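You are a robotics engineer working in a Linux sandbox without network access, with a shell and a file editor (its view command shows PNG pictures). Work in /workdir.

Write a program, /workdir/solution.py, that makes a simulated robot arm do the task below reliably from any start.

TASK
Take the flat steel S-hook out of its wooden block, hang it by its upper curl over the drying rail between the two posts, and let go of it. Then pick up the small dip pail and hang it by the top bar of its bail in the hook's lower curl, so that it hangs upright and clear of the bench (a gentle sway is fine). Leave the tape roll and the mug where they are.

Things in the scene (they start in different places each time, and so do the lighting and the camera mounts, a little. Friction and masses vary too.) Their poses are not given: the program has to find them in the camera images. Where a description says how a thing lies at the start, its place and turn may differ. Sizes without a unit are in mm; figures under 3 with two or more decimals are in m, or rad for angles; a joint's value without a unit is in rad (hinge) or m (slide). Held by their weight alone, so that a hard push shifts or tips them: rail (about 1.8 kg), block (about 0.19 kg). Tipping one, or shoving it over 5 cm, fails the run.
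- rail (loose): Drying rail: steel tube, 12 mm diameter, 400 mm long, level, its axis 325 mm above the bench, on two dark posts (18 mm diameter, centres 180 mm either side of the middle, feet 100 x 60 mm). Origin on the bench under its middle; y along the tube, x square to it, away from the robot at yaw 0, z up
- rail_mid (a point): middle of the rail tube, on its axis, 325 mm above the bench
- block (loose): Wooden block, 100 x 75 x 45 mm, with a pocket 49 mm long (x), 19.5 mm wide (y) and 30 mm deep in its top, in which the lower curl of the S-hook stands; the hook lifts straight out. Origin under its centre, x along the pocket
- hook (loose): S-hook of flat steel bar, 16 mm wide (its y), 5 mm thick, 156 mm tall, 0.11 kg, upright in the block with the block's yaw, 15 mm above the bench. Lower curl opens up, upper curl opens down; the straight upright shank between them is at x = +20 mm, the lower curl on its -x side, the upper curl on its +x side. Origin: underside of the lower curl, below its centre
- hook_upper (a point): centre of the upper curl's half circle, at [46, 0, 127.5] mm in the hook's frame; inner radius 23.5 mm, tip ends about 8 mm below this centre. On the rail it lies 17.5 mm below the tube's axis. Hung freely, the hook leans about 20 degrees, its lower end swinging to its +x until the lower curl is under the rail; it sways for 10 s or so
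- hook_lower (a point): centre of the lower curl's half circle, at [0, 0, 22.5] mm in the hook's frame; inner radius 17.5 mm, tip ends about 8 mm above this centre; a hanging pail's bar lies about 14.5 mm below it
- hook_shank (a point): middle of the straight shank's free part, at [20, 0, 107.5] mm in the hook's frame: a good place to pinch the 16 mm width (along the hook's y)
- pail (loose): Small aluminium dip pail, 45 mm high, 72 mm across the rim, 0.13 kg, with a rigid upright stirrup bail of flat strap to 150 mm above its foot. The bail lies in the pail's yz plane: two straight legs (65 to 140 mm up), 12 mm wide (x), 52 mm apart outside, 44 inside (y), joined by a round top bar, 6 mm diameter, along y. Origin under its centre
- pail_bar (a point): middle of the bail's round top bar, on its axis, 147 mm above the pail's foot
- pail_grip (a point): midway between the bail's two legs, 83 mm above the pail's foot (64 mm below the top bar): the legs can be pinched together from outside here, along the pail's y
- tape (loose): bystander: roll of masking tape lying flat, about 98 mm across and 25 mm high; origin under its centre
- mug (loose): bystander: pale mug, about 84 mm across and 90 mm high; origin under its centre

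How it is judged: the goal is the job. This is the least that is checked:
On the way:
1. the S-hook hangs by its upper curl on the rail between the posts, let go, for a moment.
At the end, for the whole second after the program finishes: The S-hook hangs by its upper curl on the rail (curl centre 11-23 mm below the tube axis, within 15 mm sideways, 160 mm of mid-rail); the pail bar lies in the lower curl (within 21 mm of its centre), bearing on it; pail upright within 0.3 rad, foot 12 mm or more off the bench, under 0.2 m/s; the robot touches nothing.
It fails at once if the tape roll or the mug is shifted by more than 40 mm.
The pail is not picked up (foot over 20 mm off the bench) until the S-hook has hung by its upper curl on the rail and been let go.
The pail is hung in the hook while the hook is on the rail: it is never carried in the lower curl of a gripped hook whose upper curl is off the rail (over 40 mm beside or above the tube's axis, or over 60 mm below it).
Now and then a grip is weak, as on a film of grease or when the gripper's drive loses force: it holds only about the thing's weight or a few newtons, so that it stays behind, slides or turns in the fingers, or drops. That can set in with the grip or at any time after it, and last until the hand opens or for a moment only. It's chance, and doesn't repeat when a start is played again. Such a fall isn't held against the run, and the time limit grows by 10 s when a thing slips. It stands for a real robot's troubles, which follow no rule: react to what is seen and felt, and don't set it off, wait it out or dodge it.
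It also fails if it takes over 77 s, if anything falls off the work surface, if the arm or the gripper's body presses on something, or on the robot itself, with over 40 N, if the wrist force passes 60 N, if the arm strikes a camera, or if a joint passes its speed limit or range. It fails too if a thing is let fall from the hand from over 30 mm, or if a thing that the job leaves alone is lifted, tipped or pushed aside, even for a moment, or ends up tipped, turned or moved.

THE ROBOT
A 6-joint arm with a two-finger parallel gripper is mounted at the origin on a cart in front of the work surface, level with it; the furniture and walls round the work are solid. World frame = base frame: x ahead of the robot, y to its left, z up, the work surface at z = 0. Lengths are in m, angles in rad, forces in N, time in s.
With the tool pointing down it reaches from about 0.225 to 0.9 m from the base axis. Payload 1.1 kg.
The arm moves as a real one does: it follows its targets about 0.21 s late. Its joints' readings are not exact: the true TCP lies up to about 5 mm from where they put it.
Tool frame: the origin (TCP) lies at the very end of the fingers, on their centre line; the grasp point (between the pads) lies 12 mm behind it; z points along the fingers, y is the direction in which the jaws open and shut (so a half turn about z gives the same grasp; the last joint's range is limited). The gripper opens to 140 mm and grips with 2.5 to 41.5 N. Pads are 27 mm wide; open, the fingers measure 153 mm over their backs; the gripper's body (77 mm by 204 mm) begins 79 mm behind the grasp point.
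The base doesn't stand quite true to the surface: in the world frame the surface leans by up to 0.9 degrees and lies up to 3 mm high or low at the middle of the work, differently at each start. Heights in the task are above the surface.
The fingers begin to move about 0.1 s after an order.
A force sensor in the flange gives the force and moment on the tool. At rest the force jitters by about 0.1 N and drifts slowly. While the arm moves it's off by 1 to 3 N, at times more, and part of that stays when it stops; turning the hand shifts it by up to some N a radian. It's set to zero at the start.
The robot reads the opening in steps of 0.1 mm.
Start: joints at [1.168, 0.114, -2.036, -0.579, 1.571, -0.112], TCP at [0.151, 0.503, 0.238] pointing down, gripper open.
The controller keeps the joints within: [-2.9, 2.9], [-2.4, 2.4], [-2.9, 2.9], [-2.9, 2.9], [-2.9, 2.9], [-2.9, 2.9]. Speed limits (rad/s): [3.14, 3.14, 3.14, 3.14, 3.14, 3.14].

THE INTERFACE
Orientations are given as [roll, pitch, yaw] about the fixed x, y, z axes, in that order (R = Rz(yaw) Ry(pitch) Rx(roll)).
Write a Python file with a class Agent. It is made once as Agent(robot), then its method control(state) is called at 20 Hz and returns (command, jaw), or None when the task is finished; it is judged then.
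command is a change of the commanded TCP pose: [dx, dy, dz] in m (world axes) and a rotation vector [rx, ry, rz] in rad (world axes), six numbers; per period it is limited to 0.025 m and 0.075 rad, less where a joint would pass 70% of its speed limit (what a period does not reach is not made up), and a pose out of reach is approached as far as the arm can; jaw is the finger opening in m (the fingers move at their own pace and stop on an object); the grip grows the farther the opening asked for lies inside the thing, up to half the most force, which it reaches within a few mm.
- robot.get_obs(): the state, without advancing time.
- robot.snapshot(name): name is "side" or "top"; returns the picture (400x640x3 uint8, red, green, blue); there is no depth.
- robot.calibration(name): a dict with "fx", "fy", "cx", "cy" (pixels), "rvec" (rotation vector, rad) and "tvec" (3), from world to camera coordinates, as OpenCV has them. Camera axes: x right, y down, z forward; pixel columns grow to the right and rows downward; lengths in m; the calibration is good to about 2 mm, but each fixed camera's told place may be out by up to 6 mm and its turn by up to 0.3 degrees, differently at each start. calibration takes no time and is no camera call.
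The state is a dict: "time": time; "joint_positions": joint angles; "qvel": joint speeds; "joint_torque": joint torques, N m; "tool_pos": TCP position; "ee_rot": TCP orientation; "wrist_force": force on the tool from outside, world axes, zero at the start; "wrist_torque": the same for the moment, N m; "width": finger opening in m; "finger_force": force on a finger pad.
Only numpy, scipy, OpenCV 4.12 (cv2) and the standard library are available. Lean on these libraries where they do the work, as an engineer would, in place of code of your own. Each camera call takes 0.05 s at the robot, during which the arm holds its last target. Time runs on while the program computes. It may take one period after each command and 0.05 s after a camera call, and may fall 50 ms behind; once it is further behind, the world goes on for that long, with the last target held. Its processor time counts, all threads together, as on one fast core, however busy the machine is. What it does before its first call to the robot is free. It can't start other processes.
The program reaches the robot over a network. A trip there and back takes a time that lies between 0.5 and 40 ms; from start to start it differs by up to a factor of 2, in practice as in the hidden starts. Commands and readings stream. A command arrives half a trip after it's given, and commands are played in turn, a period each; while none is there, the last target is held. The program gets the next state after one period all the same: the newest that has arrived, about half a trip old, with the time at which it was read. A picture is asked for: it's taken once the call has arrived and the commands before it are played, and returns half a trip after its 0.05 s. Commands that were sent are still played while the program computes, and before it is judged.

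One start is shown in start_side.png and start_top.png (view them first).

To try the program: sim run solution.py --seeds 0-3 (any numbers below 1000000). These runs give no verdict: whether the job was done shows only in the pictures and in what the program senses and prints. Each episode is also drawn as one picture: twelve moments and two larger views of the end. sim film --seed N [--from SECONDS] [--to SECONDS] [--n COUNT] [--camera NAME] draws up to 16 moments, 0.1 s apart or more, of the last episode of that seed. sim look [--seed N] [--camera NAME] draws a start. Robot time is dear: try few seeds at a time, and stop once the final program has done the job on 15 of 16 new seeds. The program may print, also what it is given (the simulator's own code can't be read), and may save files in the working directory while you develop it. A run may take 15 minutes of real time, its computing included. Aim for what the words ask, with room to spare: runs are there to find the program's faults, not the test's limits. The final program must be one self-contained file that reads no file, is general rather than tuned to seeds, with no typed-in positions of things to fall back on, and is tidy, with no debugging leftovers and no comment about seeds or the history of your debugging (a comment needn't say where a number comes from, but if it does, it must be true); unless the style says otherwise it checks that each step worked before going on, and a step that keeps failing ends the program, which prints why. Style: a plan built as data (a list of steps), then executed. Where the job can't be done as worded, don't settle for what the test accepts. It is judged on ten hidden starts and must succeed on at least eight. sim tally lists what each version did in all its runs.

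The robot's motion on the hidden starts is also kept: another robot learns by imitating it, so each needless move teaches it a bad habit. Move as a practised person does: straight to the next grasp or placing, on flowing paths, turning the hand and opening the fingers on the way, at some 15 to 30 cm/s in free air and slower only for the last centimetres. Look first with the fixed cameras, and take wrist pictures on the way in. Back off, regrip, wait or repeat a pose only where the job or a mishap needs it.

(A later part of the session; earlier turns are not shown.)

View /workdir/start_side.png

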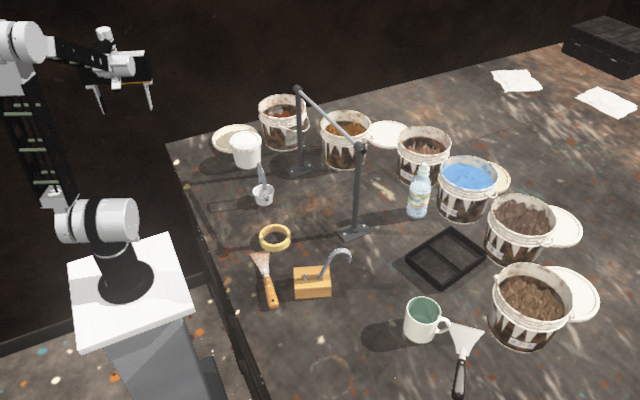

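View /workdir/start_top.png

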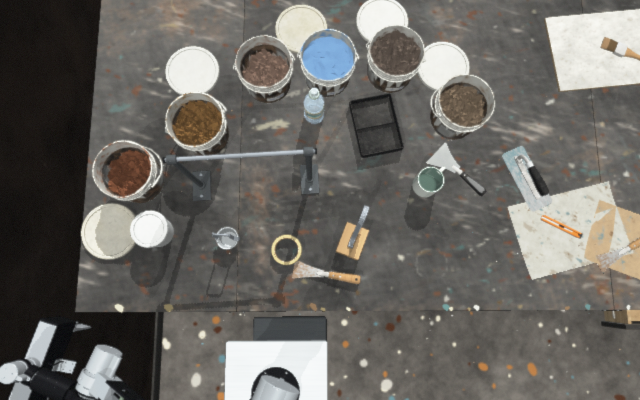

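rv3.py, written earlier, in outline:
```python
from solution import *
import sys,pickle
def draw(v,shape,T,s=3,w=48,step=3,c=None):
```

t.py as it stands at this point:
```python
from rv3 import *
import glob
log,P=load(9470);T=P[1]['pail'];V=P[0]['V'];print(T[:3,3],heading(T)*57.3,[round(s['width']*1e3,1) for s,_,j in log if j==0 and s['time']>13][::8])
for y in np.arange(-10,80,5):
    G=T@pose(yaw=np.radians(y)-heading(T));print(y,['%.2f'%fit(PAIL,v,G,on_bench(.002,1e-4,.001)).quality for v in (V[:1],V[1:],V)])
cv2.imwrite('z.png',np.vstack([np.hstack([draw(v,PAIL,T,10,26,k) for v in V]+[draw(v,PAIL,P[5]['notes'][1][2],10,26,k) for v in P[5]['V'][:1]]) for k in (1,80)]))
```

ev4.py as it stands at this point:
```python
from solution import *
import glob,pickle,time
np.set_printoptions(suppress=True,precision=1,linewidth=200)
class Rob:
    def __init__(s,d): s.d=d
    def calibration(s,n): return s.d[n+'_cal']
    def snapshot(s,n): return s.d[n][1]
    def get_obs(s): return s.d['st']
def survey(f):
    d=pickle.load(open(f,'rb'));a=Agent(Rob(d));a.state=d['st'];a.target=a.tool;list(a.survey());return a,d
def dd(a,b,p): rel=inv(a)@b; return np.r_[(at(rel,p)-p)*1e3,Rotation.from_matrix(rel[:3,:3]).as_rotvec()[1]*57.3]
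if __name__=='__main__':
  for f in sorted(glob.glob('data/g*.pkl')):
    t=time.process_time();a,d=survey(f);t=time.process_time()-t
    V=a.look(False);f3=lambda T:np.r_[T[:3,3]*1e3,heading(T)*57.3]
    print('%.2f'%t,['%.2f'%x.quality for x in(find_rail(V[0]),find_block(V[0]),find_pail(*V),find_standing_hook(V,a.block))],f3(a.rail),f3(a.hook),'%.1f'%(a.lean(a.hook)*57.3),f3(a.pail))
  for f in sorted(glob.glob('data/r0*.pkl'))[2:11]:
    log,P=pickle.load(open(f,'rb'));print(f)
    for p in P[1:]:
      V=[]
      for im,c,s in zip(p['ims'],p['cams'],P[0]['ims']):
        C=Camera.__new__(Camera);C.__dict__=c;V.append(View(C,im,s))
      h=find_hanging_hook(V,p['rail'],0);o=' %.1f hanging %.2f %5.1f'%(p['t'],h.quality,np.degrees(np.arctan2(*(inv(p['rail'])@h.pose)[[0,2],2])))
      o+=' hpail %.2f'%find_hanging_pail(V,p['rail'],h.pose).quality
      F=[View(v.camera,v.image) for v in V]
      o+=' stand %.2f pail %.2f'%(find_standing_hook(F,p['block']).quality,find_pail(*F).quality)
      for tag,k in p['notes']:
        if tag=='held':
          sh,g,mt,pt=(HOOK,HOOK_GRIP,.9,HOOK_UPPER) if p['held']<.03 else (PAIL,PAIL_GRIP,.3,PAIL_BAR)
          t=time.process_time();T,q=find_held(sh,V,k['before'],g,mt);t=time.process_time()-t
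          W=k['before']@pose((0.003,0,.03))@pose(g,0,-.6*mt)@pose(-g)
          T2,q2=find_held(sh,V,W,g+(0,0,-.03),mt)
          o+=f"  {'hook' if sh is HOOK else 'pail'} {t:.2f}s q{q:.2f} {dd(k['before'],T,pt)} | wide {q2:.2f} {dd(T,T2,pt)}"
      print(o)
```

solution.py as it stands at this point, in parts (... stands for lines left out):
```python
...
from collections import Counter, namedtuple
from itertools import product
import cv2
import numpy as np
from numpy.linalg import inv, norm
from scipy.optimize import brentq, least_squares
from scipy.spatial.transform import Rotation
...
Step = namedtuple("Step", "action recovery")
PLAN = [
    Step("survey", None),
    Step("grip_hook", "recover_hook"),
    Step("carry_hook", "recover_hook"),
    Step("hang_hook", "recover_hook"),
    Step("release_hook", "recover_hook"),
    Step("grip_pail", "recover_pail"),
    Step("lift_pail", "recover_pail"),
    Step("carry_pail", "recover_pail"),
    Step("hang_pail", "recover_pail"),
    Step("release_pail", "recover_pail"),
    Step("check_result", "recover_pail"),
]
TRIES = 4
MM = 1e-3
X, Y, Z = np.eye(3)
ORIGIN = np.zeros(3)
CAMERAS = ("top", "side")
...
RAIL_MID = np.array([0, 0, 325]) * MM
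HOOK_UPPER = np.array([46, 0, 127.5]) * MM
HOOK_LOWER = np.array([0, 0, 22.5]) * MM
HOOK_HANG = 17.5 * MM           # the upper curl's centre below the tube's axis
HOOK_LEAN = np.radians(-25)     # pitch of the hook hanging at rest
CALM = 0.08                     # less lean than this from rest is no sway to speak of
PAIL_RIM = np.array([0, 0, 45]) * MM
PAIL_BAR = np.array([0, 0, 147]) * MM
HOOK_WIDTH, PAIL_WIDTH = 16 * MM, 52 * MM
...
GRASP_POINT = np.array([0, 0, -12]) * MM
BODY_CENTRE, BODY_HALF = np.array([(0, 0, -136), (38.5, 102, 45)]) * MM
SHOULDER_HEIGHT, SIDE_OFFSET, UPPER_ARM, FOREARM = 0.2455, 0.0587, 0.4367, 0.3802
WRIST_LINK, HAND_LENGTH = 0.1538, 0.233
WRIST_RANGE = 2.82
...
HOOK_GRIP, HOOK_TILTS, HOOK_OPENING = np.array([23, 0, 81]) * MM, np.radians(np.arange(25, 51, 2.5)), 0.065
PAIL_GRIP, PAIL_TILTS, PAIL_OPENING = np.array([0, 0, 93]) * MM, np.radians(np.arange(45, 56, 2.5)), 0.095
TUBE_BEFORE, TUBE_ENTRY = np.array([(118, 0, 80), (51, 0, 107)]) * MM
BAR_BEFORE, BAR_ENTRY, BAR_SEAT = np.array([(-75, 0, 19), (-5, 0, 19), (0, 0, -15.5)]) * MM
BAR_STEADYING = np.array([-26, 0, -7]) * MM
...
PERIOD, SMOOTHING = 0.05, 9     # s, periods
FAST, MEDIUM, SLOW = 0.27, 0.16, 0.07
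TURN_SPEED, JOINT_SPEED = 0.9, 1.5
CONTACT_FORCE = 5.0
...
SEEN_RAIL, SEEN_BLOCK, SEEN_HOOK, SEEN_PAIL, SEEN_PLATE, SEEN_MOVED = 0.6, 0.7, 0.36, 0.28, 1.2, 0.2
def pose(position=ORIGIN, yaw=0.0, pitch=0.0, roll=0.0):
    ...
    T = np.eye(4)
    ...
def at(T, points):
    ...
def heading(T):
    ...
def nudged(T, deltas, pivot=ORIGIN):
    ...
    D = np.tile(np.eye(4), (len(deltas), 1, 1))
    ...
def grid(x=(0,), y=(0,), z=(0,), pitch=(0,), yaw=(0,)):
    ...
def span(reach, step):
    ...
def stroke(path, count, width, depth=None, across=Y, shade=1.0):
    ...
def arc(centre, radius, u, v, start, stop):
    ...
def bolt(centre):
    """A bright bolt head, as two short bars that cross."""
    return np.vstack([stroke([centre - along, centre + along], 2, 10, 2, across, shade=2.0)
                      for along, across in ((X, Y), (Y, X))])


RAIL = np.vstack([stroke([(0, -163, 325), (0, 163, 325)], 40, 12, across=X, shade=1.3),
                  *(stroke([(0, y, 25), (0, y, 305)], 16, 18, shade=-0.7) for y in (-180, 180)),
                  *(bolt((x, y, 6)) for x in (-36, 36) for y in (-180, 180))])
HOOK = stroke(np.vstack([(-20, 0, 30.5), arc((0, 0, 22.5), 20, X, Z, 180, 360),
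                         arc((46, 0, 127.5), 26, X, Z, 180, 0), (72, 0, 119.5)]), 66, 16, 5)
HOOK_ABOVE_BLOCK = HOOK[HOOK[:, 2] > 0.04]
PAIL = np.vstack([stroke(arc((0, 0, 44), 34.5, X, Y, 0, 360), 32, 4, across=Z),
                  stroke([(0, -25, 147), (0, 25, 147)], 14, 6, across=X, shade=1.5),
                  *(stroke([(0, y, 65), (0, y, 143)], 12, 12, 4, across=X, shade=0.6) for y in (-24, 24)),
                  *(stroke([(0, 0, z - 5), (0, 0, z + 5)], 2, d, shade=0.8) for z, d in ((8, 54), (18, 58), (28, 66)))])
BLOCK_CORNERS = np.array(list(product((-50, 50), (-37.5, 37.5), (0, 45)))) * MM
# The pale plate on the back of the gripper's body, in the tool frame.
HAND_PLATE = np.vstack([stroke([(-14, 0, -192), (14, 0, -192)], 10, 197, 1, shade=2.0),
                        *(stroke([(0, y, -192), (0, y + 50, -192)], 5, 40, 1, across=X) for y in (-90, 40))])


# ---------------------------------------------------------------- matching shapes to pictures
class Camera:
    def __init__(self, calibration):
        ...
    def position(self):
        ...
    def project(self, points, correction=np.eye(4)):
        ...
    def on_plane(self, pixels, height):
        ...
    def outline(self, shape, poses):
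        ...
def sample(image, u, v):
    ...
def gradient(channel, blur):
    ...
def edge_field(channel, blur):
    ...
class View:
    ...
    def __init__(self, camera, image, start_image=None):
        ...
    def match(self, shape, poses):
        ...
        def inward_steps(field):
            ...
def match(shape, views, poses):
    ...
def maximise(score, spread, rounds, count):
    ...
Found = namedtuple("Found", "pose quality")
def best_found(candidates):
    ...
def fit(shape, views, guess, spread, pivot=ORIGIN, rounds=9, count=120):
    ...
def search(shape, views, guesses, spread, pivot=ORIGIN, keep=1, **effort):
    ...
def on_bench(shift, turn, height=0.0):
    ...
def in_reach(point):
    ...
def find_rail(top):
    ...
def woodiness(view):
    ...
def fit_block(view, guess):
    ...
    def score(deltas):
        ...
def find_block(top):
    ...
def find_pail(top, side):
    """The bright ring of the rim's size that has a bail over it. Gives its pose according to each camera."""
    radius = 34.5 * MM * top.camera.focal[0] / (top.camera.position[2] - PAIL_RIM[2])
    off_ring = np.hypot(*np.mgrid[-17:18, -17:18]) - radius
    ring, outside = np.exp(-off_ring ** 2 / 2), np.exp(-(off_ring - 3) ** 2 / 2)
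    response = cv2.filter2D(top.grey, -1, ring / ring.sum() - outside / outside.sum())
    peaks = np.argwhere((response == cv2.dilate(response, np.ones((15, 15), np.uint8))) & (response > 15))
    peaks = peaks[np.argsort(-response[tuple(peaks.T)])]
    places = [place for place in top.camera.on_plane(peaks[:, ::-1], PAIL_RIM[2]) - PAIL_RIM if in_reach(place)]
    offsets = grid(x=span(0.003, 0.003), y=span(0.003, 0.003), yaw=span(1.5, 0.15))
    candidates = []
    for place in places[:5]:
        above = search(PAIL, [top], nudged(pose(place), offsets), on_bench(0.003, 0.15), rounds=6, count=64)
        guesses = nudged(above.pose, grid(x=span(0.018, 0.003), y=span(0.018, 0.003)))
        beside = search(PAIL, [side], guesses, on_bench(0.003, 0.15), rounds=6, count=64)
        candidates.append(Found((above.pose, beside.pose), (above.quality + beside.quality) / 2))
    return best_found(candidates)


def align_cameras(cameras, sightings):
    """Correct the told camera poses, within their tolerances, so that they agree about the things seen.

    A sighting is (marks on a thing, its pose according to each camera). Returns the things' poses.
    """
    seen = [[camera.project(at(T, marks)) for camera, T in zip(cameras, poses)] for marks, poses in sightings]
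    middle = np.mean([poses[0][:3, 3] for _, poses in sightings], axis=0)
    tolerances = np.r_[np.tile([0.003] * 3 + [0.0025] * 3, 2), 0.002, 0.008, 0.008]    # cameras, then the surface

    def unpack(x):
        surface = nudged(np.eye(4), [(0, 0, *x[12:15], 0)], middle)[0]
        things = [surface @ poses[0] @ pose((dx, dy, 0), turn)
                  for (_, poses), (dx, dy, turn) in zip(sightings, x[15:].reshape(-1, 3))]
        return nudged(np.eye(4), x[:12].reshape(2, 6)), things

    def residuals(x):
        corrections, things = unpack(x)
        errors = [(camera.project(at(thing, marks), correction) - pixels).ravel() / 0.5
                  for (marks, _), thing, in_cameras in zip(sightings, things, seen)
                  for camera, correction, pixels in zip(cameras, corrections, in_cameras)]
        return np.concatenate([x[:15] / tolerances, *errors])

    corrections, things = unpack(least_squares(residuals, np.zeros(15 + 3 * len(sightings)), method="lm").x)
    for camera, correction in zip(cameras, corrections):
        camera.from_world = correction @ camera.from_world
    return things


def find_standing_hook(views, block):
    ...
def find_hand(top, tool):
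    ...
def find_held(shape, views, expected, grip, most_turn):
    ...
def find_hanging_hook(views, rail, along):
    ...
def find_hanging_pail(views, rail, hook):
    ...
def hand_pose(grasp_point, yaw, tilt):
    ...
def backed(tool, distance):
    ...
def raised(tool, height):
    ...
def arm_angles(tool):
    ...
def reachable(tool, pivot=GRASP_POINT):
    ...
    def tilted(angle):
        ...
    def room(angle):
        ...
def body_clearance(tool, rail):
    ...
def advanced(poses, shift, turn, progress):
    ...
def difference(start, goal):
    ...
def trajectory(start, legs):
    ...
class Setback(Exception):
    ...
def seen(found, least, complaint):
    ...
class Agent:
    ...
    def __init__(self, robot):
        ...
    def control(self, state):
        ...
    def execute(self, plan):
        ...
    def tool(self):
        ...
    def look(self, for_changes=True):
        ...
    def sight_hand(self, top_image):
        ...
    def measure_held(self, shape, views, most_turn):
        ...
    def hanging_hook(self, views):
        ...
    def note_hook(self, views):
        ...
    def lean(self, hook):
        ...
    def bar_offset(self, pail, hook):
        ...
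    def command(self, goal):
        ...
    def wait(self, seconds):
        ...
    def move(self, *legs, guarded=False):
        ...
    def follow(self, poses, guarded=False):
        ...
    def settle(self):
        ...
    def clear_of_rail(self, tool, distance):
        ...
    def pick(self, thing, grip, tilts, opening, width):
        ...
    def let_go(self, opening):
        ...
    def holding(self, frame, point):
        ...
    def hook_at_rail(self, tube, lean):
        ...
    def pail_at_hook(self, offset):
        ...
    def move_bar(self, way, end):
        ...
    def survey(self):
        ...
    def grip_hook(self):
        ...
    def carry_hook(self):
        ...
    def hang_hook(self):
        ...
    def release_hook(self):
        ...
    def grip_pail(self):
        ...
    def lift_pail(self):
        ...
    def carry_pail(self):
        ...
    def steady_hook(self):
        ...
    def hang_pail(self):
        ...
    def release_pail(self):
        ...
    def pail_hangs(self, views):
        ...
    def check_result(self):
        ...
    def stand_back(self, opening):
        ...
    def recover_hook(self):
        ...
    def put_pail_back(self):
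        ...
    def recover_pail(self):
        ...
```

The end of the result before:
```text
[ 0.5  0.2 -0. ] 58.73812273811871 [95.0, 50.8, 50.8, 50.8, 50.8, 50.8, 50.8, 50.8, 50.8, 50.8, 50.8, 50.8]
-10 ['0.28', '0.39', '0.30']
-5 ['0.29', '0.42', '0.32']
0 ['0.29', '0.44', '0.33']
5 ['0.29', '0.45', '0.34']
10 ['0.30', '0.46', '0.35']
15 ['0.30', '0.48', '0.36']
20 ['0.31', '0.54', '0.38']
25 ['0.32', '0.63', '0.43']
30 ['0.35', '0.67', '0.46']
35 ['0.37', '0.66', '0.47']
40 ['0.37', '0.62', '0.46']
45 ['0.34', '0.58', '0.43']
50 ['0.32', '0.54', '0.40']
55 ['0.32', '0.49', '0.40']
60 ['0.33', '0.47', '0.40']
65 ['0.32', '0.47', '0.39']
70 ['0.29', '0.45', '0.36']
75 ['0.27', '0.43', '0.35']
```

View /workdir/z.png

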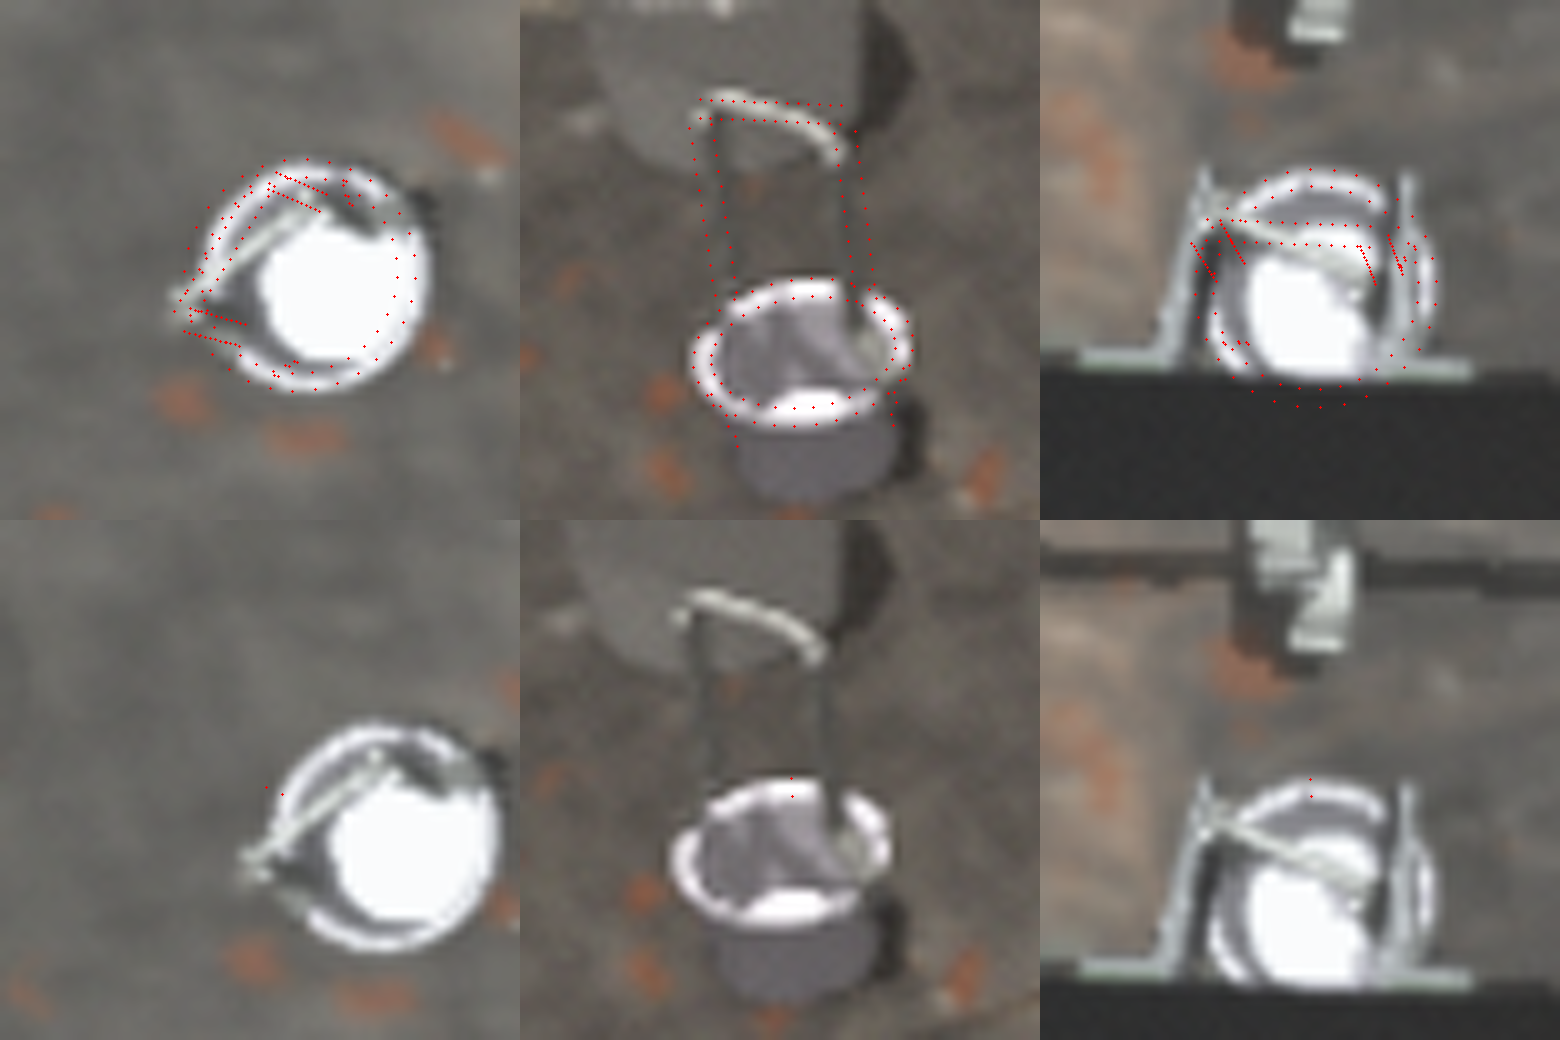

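```bash
cd /workdir; python3 - <<'E'
def rep(s,a,b):
    assert s.count(a)==1,a
    return s.replace(a,b)
s=open('solution.py').read()
a=s.index("    offsets = grid(x=span(0.003, 0.003), y=span(0.003, 0.003), yaw");b=s.index("def align_cameras")
s=s[:a]+'''    return best_found(fit_pail((top, side), place) for place in places[:5])


def fit_pail(views, place):
    """Centre the round body in each view by itself, then take the bail's yaw from both."""
    quick = dict(rounds=5, count=48)
    nearby = nudged(pose(place), grid(x=span(0.018, 0.003), y=span(0.018, 0.003)))
    centres = [search(PAIL_BODY, [view], nearby, on_bench(0.002, 0), **quick).pose for view in views]
    yaws = span(1.55, 0.05)
    turned = [nudged(centre, grid(x=span(0.002, 0.002), y=span(0.002, 0.002), yaw=yaws)).reshape(-1, len(yaws), 4, 4)
              for centre in centres]
    best = np.argmax(sum(view.match(PAIL, T.reshape(-1, 4, 4)).reshape(T.shape[:2]).max(0) for view, T in zip(views, turned)))
    fits = [search(PAIL, [view], T[:, best], on_bench(0.002, 0.03), **quick) for view, T in zip(views, turned)]
    return Found([found.pose for found in fits], np.mean([found.quality for found in fits]))


'''+s[b:]
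s=rep(s,"BLOCK_CORNERS = np","PAIL_BODY = PAIL[PAIL[:, 2] < 0.05]\nBLOCK_CORNERS = np")
open('solution.py','w').write(s)
E
cat > t.py <<'E'
from ev4 import *
import solution as S, v17
from rv3 import draw,load
ls=S.least_squares
def spy(*a,**k):
    r=ls(*a,**k);S.last=r;return r
S.least_squares=spy
D=[(f[5:10],pickle.load(open(f,'rb'))) for f in sorted(glob.glob('data/g*.pkl'))]
for f in sorted(glob.glob('data/s[0-9]*.pkl')):
    log,P=load(f[6:-4]);d={'st':log[0][0]}
    for n,v in zip(CAMERAS,P[0]['V']):
        c=v.camera;d[n]=[v.image]*2;d[n+'_cal']=dict(fx=c.focal[0],fy=c.focal[1],cx=c.centre[0],cy=c.centre[1],tvec=c.from_world[:3,3],rvec=Rotation.from_matrix(c.from_world[:3,:3]).as_rotvec())
    D.append((f[5:10],d))
ims=[]
for n,d in D:
    R=[]
    for A in(Agent,v17.Agent):
        t=time.process_time();a=A(Rob(d));a.state=d['st'];a.target=a.tool;list(a.survey());R.append((a,time.process_time()-t))
    (a,t),(b,_)=R;V=a.look(False)
    G=nudged(a.pail,grid(span(.003,.0015),span(.003,.0015),yaw=span(1.5,.03)));g=G[match(PAIL,V,G).argmax()]
    print(n,'%.2fs q%.2f cost %4.1f yaw %5.1f old %5.1f brute %5.1f'%(t,find_pail(*V).quality,S.last.cost,heading(a.pail)*57.3,heading(b.pail)*57.3,heading(g)*57.3),(a.pail-b.pail)[:3,3]*1e3)
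    ims.append(np.hstack([draw(v,PAIL,a.pail,3,26,2) for v in V]))
while len(ims)%6: ims.append(ims[0]*0)
cv2.imwrite('z.png',np.vstack([np.hstack(ims[i:i+6]) for i in range(0,len(ims),6)]))
E
OMP_NUM_THREADS=1 python3 t.py
```

View /workdir/z.png

```text
g000. 0.17s q0.59 cost  2.0 yaw   8.8 old   8.8 brute   8.8 [ 0. -0.  0.]
g001. 0.18s q0.63 cost  2.1 yaw  18.1 old  18.2 brute  18.1 [-0.  -0.   0.1]
g002. 0.16s q0.47 cost  7.0 yaw  30.8 old  30.7 brute  30.8 [ 0.   0.1 -0.1]
g003. 0.15s q0.45 cost  4.5 yaw  17.1 old  17.3 brute  17.1 [-0.1 -0.4  1.7]
g004. 0.16s q0.49 cost  1.3 yaw  21.2 old  21.9 brute  21.2 [0. 0. 0.]
g005. 0.17s q0.52 cost  4.3 yaw  33.2 old  33.2 brute  33.2 [-0.  -0.1  0.1]
g006. 0.17s q0.55 cost  4.0 yaw  36.5 old  36.4 brute  36.5 [-0.  -0.1  0.6]
g007. 0.16s q0.55 cost  6.4 yaw   2.7 old   3.8 brute   2.7 [-0.1 -0.   0.1]
g008. 0.16s q0.57 cost  2.7 yaw  17.3 old  16.6 brute  17.3 [-0.   0.   0.1]
g009. 0.16s q0.50 cost  3.3 yaw  14.3 old  12.3 brute  14.3 [-0.   0.2  0. ]
g010. 0.16s q0.49 cost  3.2 yaw  33.2 old  33.2 brute  33.2 [-0.  0.  0.]
g011. 0.16s q0.45 cost  4.8 yaw  21.4 old  21.3 brute  21.4 [-0.1 -0.3  0.4]
g1646 0.15s q0.61 cost  5.8 yaw  14.0 old  14.1 brute  14.0 [ 0.  -0.2  0.1]
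g2186 0.15s q0.57 cost  3.3 yaw  15.4 old  16.4 brute  15.4 [ 0.  -0.4  0. ]
g2252 0.15s q0.49 cost  5.6 yaw  17.9 old  19.1 brute  17.9 [-0.3 -0.4  0.5]
g2373 0.15s q0.57 cost  2.8 yaw   9.3 old   9.4 brute   9.3 [ 0.  -0.   0.1]
g4159 0.16s q0.58 cost  3.9 yaw   9.8 old   9.7 brute   9.8 [0. 0. 0.]
g4203 0.16s q0.66 cost  3.9 yaw   8.9 old   8.8 brute   8.9 [-0.  -0.2  0. ]
g4697 0.14s q0.53 cost  3.3 yaw  28.7 old  28.5 brute  28.7 [0.1 0.2 0.1]
g5048 0.16s q0.51 cost  4.9 yaw   4.7 old   4.5 brute   4.7 [ 0.1  0.1 -0.3]
g5189 0.15s q0.57 cost  2.2 yaw   6.9 old   3.9 brute   6.9 [ 0.1 -0.4  0.1]
g5731 0.14s q0.60 cost  5.3 yaw  19.6 old  19.8 brute  19.6 [-0.  -0.   0.1]
g6744 0.14s q0.58 cost  2.7 yaw  14.8 old  15.4 brute  14.8 [ 0.   0.1 -0.1]
g7077 0.16s q0.57 cost  4.3 yaw  19.0 old  19.0 brute  19.0 [0. 0. 0.]
g7119 0.15s q0.60 cost  6.1 yaw  16.3 old  16.2 brute  16.3 [ 0.   0.  -0.1]
g7227 0.15s q0.47 cost  2.5 yaw  19.7 old  19.8 brute  19.7 [-0.  -0.1 -0. ]
g7944 0.14s q0.53 cost  7.3 yaw  17.5 old  18.1 brute  17.5 [0.1 0.1 0.5]
g8220 0.14s q0.48 cost  1.5 yaw  17.7 old  17.7 brute  17.7 [ 0.1  0.1 -0.2]
g8227 0.15s q0.42 cost  5.3 yaw  27.4 old  27.5 brute  27.4 [ 0.1 -0.1  0.7]
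g8309 0.14s q0.49 cost  4.4 yaw  39.9 old  39.8 brute  39.9 [ 0.   0.1 -0.1]
g8342 0.15s q0.57 cost  8.4 yaw  30.8 old  31.2 brute  30.8 [-0.1 -0.   0.1]
g8411 0.15s q0.55 cost 12.1 yaw  23.9 old  24.0 brute  23.9 [-0.  0. -0.]
g8565 0.16s q0.53 cost  2.9 yaw  29.9 old  27.3 brute  29.9 [0.  0.1 0.1]
g9376 0.15s q0.55 cost  3.0 yaw  18.6 old  18.5 brute  18.6 [-0. -0.  0.]
g9689 0.15s q0.52 cost  4.5 yaw  36.6 old  41.1 brute  36.6 [-0.2 -1.   0.4]
g9795 0.14s q0.52 cost  2.6 yaw  18.0 old  13.0 brute  18.0 [ 0.1  0.2 -0.2]
s1358 0.14s q0.60 cost  2.3 yaw  13.0 old  13.4 brute  13.0 [0.  0.1 0. ]
s2986 0.15s q0.57 cost  1.9 yaw   9.7 old  10.2 brute   9.7 [-0.   0.1  0.1]
s3304 0.14s q0.55 cost  3.4 yaw  14.8 old  15.0 brute  14.8 [-0. -0.  0.]
s3680 0.15s q0.53 cost  1.3 yaw  36.8 old  37.2 brute  36.8 [-0.   0.  -0.1]
s4219 0.14s q0.58 cost  0.3 yaw   2.4 old   1.8 brute   2.4 [0.1 0.2 0.2]
s5639 0.14s q0.56 cost  4.7 yaw  15.9 old  16.1 brute  15.9 [-0.  -0.1 -0.1]
s6893 0.15s q0.44 cost  9.4 yaw  20.3 old  21.3 brute  20.3 [ 0.2 -0.1 -0.1]
s8244 0.14s q0.50 cost  2.6 yaw  12.1 old  10.4 brute  12.1 [-0.3 -0.1 -0.1]
s8594 0.15s q0.53 cost  0.9 yaw  11.8 old  12.0 brute  11.8 [-0.   0.1 -0. ]
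s9470 0.14s q0.52 cost  1.8 yaw  33.4 old  33.6 brute  33.4 [-0.1  0.1 -0.1]
s9733 0.15s q0.50 cost  2.6 yaw   1.1 old   1.2 brute   1.1 [ 0.  -0.1  0.1]
```

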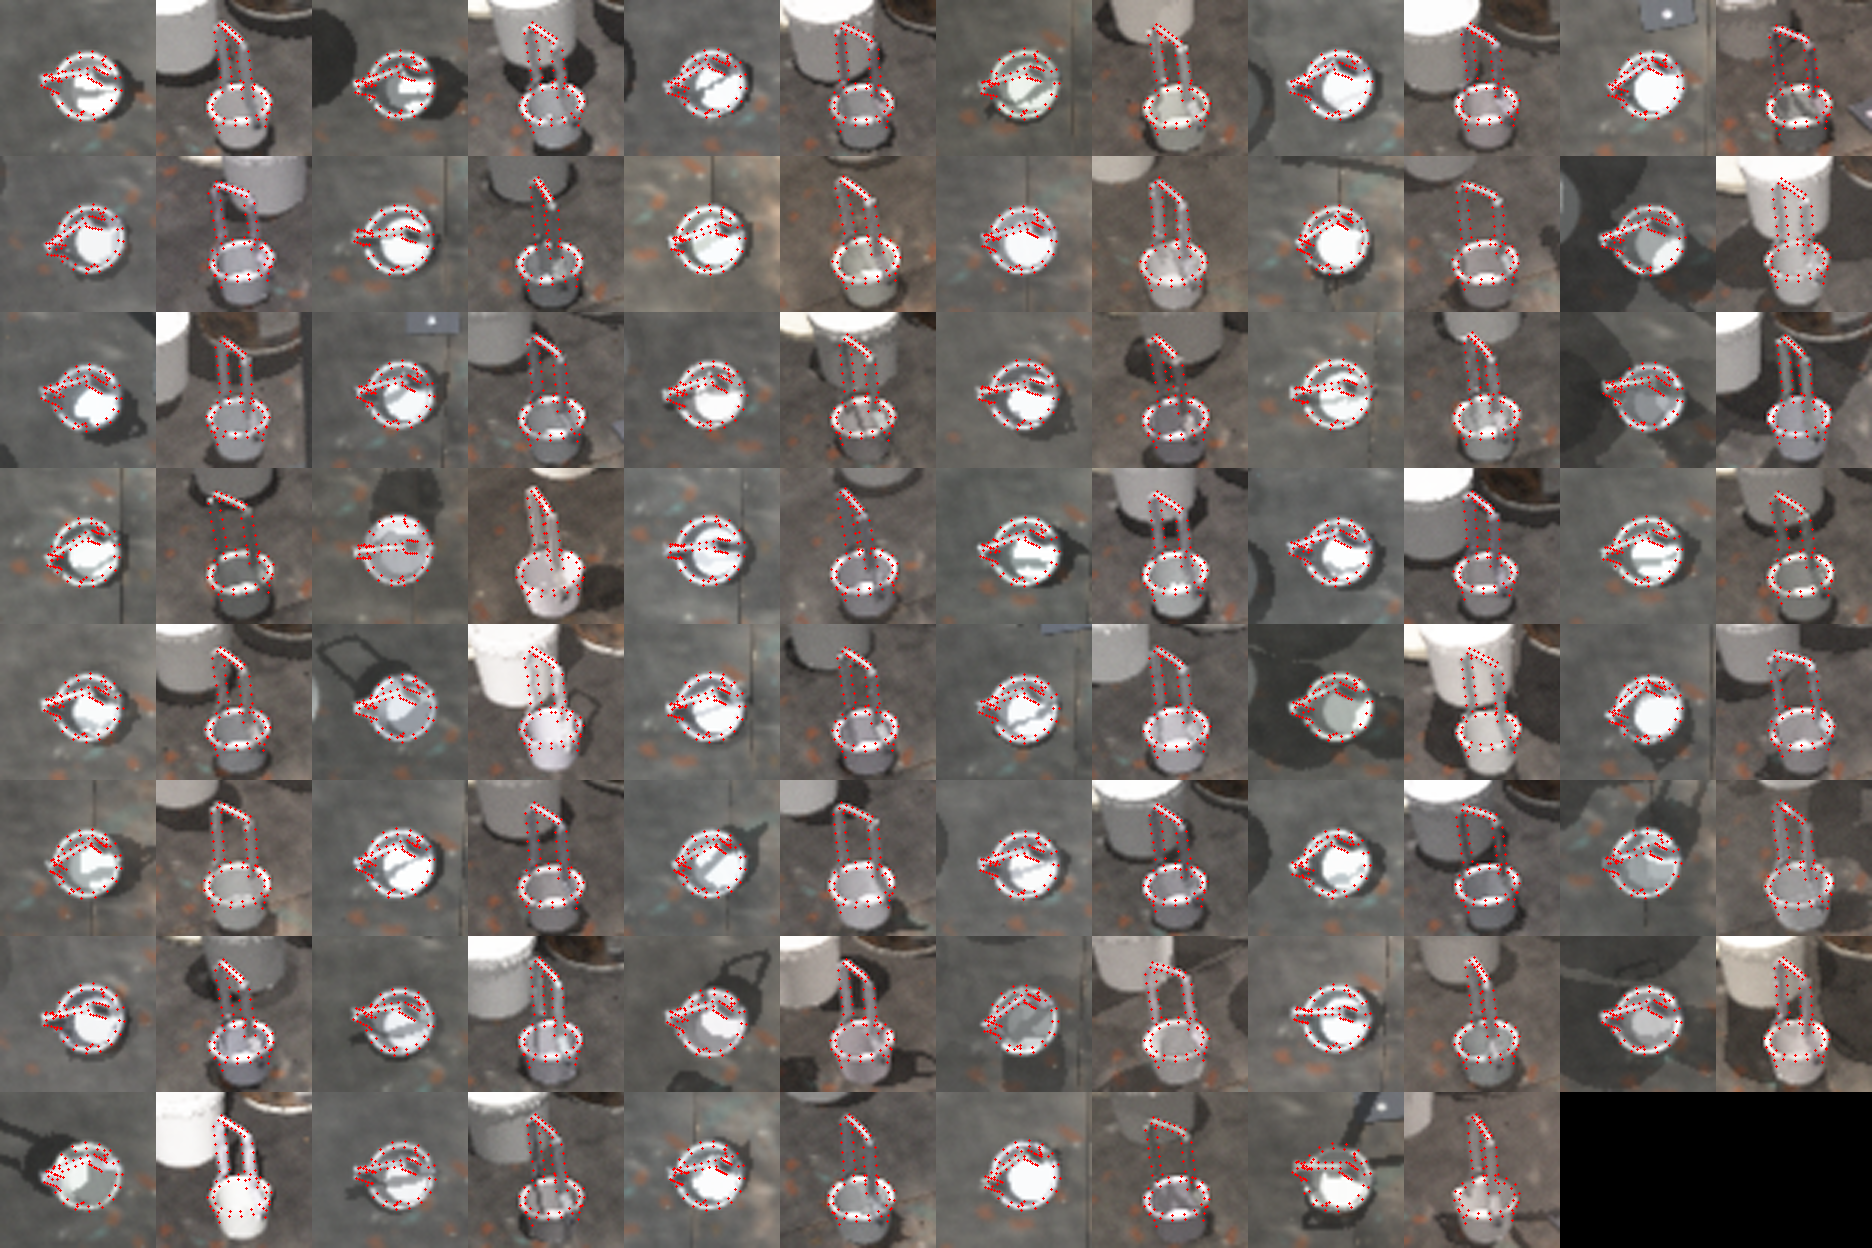

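```bash
cd /workdir; cat solution.py devtail.py > dev.py; sim run dev.py --seeds 214-214 | grep -e held -e Done -e peaks; python3 -c "
from rv3 import *
log,P=load(9470);print('pail yaw',heading(P[1]['pail'])*57.3)"
mk(){ (cat solution.py devtail.py; echo "MODE=$2"; cat tamper.py) > t$1.py; }
mk A "('carry_hook',1,15,0.0175)"; mk B "('lift_pail',1,22,0.0535)"; mk C "('carry_hook',24,26,0.0172)"
for v in A B C; do echo "== $v"; sim run t$v.py --seeds 23-23 | grep -e held -e Done -e peaks -e ' s, ' -e Stop; done; sim tally | tail -5
```

```text
  peaks (forces smoothed over 0.04 s; joint_speed as a share of its limit): {'wrist_N': 2.35, 'joint_speed': 0.35}
    8.4 held q0.61 [ 3.2  1.9 -2.2] 1.4 curl [-81.2   3.1  12.2] lean -23.7
    10.1 held q0.41 [0.1 2.2 1.3] 0.2 curl [ -0.5   1.2 -15.4] lean -25.1
    16.3 held q0.52 [-2.8  0.6  2.9] -0.2 bar [-79.    6.9  22.7]
    18.0 held q0.28 [ 1.4  0.7 -0.6] 0.2 bar [  1.5  -0.5 -14.7]
    Done at 19.4 s: the pail hangs in the hook on the rail.
pail yaw 33.015108509898475
== A
seed 23: ran (37.97 s, 0.53 s of it while the program computed)
  peaks (forces smoothed over 0.04 s; joint_speed as a share of its limit): {'wrist_N': 2.19, 'joint_speed': 0.41}
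    6.2 s, carry_hook: it slipped out of the fingers
    11.9 s, carry_hook: it slipped out of the fingers
    17.7 s, carry_hook: it slipped out of the fingers
    25.1 held q0.81 [0.4 0.8 1.2] 1.0 curl [-85.3   1.6  14.4] lean -24.1
    26.8 held q0.70 [-0.4  0.8  0.8] -0.1 curl [ -0.9   1.  -16.5] lean -25.2
    33.5 held q0.55 [-0.   0.7 -1.3] 0.4 bar [-75.5   5.9  18.7]
    35.2 held q0.38 [1.1 1.4 0.1] 0.3 bar [  1.1   0.9 -13.9]
    Done at 36.7 s: the pail hangs in the hook on the rail.
== B
seed 23: ran (27.93 s, 0.54 s of it while the program computed)
  peaks (forces smoothed over 0.04 s; joint_speed as a share of its limit): {'wrist_N': 3.46, 'joint_speed': 0.47}
    7.7 held q0.80 [0.3 0.4 0.8] 0.5 curl [-85.3   1.3  14.3] lean -24.6
    9.4 held q0.73 [-0.3  0.6  0.7] 0.0 curl [ -0.7   1.2 -16.6] lean -25.1
    14.2 s, lift_pail: the pail slides in the fingers
    23.5 held q0.52 [-0.4  0.6  0.4] 0.4 bar [-76.    4.3  20.1]
    25.2 held q0.37 [1.  1.2 0.8] 0.4 bar [  1.    1.1 -13.2]
    Done at 26.6 s: the pail hangs in the hook on the rail.
== C
seed 23: ran (20.78 s, 0.47 s of it while the program computed)
  peaks (forces smoothed over 0.04 s; joint_speed as a share of its limit): {'wrist_N': 3.46, 'joint_speed': 0.42}
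    7.7 held q0.93 [ -1.5   0.4 -57.1] 1.4 curl [-62.2   1.2 -39.4] lean -23.7
    9.8 held q0.90 [2.4 0.7 0.5] 1.6 curl [  2.3   1.2 -16.5] lean -23.5
    16.4 held q0.57 [-0.1  0.8 -1.1] 0.4 bar [-76.2   4.9  18.5]
    18.0 held q0.41 [0.6 1.5 0. ] 0.0 bar [  0.6   1.  -14.1]
    Done at 19.5 s: the pail hangs in the hook on the rail.
version 21, dev.py: 1 runs, on seeds 214; peak wrist force 2 N, highest fall 0 mm, largest shift of a thing to be left alone 0 mm
version 22, tA.py: 1 runs, on seeds 23; peak wrist force 2 N, highest fall 1 mm, largest shift of a thing to be left alone 3 mm
version 23, tB.py: 1 runs, on seeds 23; peak wrist force 4 N, highest fall 1 mm, largest shift of a thing to be left alone 0 mm
version 24, tC.py: 1 runs, on seeds 23; peak wrist force 4 N, highest fall 1 mm, largest shift of a thing to be left alone 0 mm
The program as it stands hasn't run.
```

```bash
cd /workdir; sim run tA.py --seeds 23-23 | tee o.txt | head -30; python3 rv3.py 5639 10.2 12.3; sim film --seed 23 --from 10.3 --to 12.5 --n 9
```

View /workdir/z.png

```text
seed 23: ran (26.44 s, 0.52 s of it while the program computed)
  peaks (forces smoothed over 0.04 s; joint_speed as a share of its limit): {'wrist_N': 2.19, 'joint_speed': 0.41}
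  printed:
    0.2 standing_hook q1.05 
       side -0.7 q2.13
    6.1 s, carry_hook: it slipped out of the fingers
    8.5 hanging_hook q-0.60 curl [ -1.1  -9.5 -17.6] lean -10.0
    8.6 standing_hook q1.04 
       side -0.4 q2.18
       side -0.4 q0.65
    13.6 held q0.81 [0.8 0.5 1.1] 1.2 curl [-84.8   1.4  14.3] lean -23.9
       side -0.4 q0.80
    15.3 held q0.71 [-0.5  0.7  1.2] -0.3 curl [ -1.2   1.  -16.1] lean -25.4
    15.8 hanging_hook q0.80 curl [ -0.5   1.6 -17.6] lean -25.9
       side -0.4 q0.83
    22.0 hanging_hook q0.97 curl [ -0.4   1.4 -18. ] lean -25.8
       side -1.9 q1.82
    22.0 held q0.54 [-1.3  1.  -3.5] -0.2 bar [-77.1   5.8  16.5]
       side -1.3 q1.85
    23.7 held q0.35 [0.5 1.3 0.9] 0.4 bar [  0.6   0.4 -13.2]
    23.7 hanging_hook q0.80 curl [ -0.3   1.6 -18.1] lean -25.8
    25.1 hanging_hook q0.79 curl [ -0.9   1.4 -17.4] lean -25.1
    25.1 hanging_pail q0.54 bar [  0.8   0.1 -16.5] tilt 0.5
    Done at 25.1 s: the pail hangs in the hook on the rail.
    /workdir/data/s5639.pkl weak samples 2
seed 23 drawn, picture: /workdir/pics/film_100_23.png
1 run
10.25 [ 505. -257.  112.] [  8.8  -4.4 -17.4] -1.72 0.321 [-5.4 -8.2  1.8] [22. 21.  4.] 64.9 0.0
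10.30 [ 507. -258.  108.] [  8.6  -4.3 -17.1] -1.73 0.297 [-6.5 -8.6  1.4] [24. 19.  4.] 64.9 0.0
10.35 [ 509. -259.  104.] [  8.1  -4.  -16.5] -1.74 0.291 [-6.3 -8.7  1.4] [22. 19.  5.] 64.9 0.0
10.40 [ 511. -260.  100.] [  7.6  -3.7 -15.6] -1.75 0.283 [-6.1 -7.7  1.5] [24. 21.  4.] 64.9 0.0
10.45 [ 513. -261.   96.] [  7.   -3.4 -14.6] -1.75 0.265 [-6.3 -7.2  1.9] [22. 18.  5.] 64.9 0.0
10.50 [ 514. -262.   92.] [  6.2  -3.1 -13.4] -1.76 0.246 [-6.5 -7.6  2.1] [24. 18.  7.] 64.9 0.0
10.55 [ 516. -262.   89.] [  5.3  -2.8 -11.9] -1.77 0.223 [-6.1 -8.5  1.8] [26. 19.  4.] 64.9 0.0
10.60 [ 518. -263.   86.] [  4.4  -2.5 -10.1] -1.78 0.198 [-6.1 -8.1  1.6] [25. 18.  6.] 64.9 0.0
10.65 [ 519. -263.   83.] [ 3.4 -2.1 -8.1] -1.78 0.168 [-6.6 -7.7  1.7] [24. 19.  6.] 64.9 0.0
10.70 [ 520. -264.   81.] [ 2.5 -1.7 -6.1] -1.79 0.136 [-6.7 -8.   2.2] [27. 18.  5.] 64.9 0.0
10.75 [ 521. -264.   79.] [ 1.6 -1.4 -4.4] -1.79 0.101 [-7.  -7.9  1.6] [25. 18.  6.] 64.9 0.0
10.80 [ 521. -264.   78.] [ 1.  -1.2 -3.2] -1.79 0.072 [-6.5 -8.2  1.1] [24. 19.  6.] 64.9 0.0
10.85 [ 522. -265.   77.] [ 0.6 -1.1 -2.3] -1.79 0.047 [-6.3 -8.5  1.2] [24. 19.  4.] 64.9 0.0
10.90 [ 522. -265.   77.] [ 0.2 -1.  -1.9] -1.80 0.027 [-6.1 -8.2  1.8] [25. 21.  3.] 61.5 0.0
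10.95 [ 522. -265.   76.] [ 0.  -0.9 -1.6] -1.80 0.015 [-6.1 -8.1  1.1] [24. 19.  3.] 53.1 0.0
11.00 [ 522. -265.   76.] [-0.1 -0.8 -1.5] -1.80 0.011 [-6.  -8.2  1.7] [25. 20.  3.] 43.1 0.0
11.05 [ 523. -265.   76.] [-0.2 -0.8 -1.4] -1.80 0.009 [-6.1 -8.1  1.6] [25. 21.  3.] 32.5 0.0
11.10 [ 523. -265.   76.] [-0.3 -0.7 -1.3] -1.80 0.004 [-6.  -8.4  1.6] [24. 20.  4.] 21.7 0.0
11.15 [ 523. -265.   76.] [-0.3 -0.6 -1.2] -1.80 0.007 [-6.  -7.8  2. ] [27. 20.  3.] 15.7 20.7
11.20 [ 523. -265.   76.] [-0.3 -0.6 -1.2] -1.80 0.004 [-6.6 -8.4  2.4] [24. 24.  2.] 15.7 20.7
11.25 [ 523. -265.   76.] [-0.3 -0.5 -1. ] -1.80 0.003 [-6.6 -8.2  2.9] [23. 24.  2.] 15.7 20.7
11.30 [ 523. -265.   76.] [-0.3 -0.6 -0.3] -1.80 0.001 [-6.6 -8.1  3. ] [22. 26.  3.] 15.7 20.7
11.35 [ 523. -265.   76.] [-0.3 -0.5  1.5] -1.80 0.001 [-6.9 -8.3  2.9] [24. 30.  2.] 15.7 20.7
11.40 [ 523. -265.   76.] [-0.3 -0.6  4.6] -1.80 0.004 [-6.7 -8.3  2.5] [22. 28. -0.] 15.7 20.7
11.45 [ 523. -265.   76.] [-0.2 -0.6  9.3] -1.80 0.077 [-5.8 -8.4  0.8] [19. 24.  2.] 15.7 20.7
11.50 [ 522. -265.   77.] [-0.1 -0.8 14.8] -1.79 0.127 [-5.8 -8.8  0.5] [26. 24.  6.] 15.7 20.7
11.55 [ 523. -265.   79.] [-0.2 -0.8 20. ] -1.78 0.177 [-6.  -9.   0.4] [27. 28.  4.] 15.7 20.7
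11.60 [ 523. -265.   83.] [-0.6 -0.5 24.4] -1.77 0.253 [-6.  -8.9 -0.1] [27. 30.  4.] 15.7 20.7
11.65 [ 523. -265.   88.] [-1.4 -0.  28.2] -1.76 0.325 [-6.4 -8.4 -0.7] [27. 30.  4.] 15.7 20.7
11.70 [ 523. -265.   94.] [-2.8  0.7 31.7] -1.74 0.384 [-6.1 -7.6 -0.4] [29. 30.  4.] 15.7 20.7
11.75 [ 523. -265.  101.] [-4.7  1.8 35.2] -1.72 0.436 [-5.7 -8.3  0.4] [27. 27.  6.] 15.7 20.7
11.80 [ 522. -265.  109.] [-6.9  3.1 38.8] -1.70 0.494 [-5.5 -8.1  0.8] [27. 28.  2.] 15.7 20.7
11.85 [ 521. -264.  118.] [-8.9  4.7 42. ] -1.68 0.552 [-5.3 -8.4  0.2] [25. 30.  3.] 15.7 20.7
11.90 [ 520. -263.  127.] [-10.1   6.9  43.9] -1.65 0.608 [-5.8 -8.7  0.1] [26. 28.  4.] 15.7 20.7
11.95 [ 518. -262.  138.] [-9.6 10.2 44. ] -1.62 0.649 [-6.  -8.6 -0.3] [25. 29.  3.] 15.7 20.7
12.00 [ 516. -260.  149.] [-7.4 14.8 41.9] -1.60 0.659 [-7.1 -8.5  0.4] [24. 28.  2.] 15.7 20.7
12.05 [ 515. -258.  161.] [-3.7 20.3 37.9] -1.58 0.623 [-6.5 -8.  -0.5] [24. 31.  3.] 15.7 20.7
12.10 [ 514. -254.  172.] [ 0.7 26.2 32.9] -1.57 0.543 [-7.  -8.  -0.1] [21. 31.  3.] 15.7 20.7
12.15 [ 513. -249.  182.] [ 5.4 31.7 27.9] -1.57 0.424 [-6.7 -9.1  1. ] [22. 28.  3.] 15.7 20.7
12.20 [ 514. -243.  191.] [ 9.6 36.3 24. ] -1.58 0.408 [-7.  -8.9  1.7] [25. 32.  1.] 15.7 20.7
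12.25 [ 516. -235.  198.] [12.6 39.8 21. ] -1.61 0.673 [-7.  -8.3  1.9] [23. 34.  1.] 15.7 20.7
picture: /workdir/pics/part_1_23.png
```

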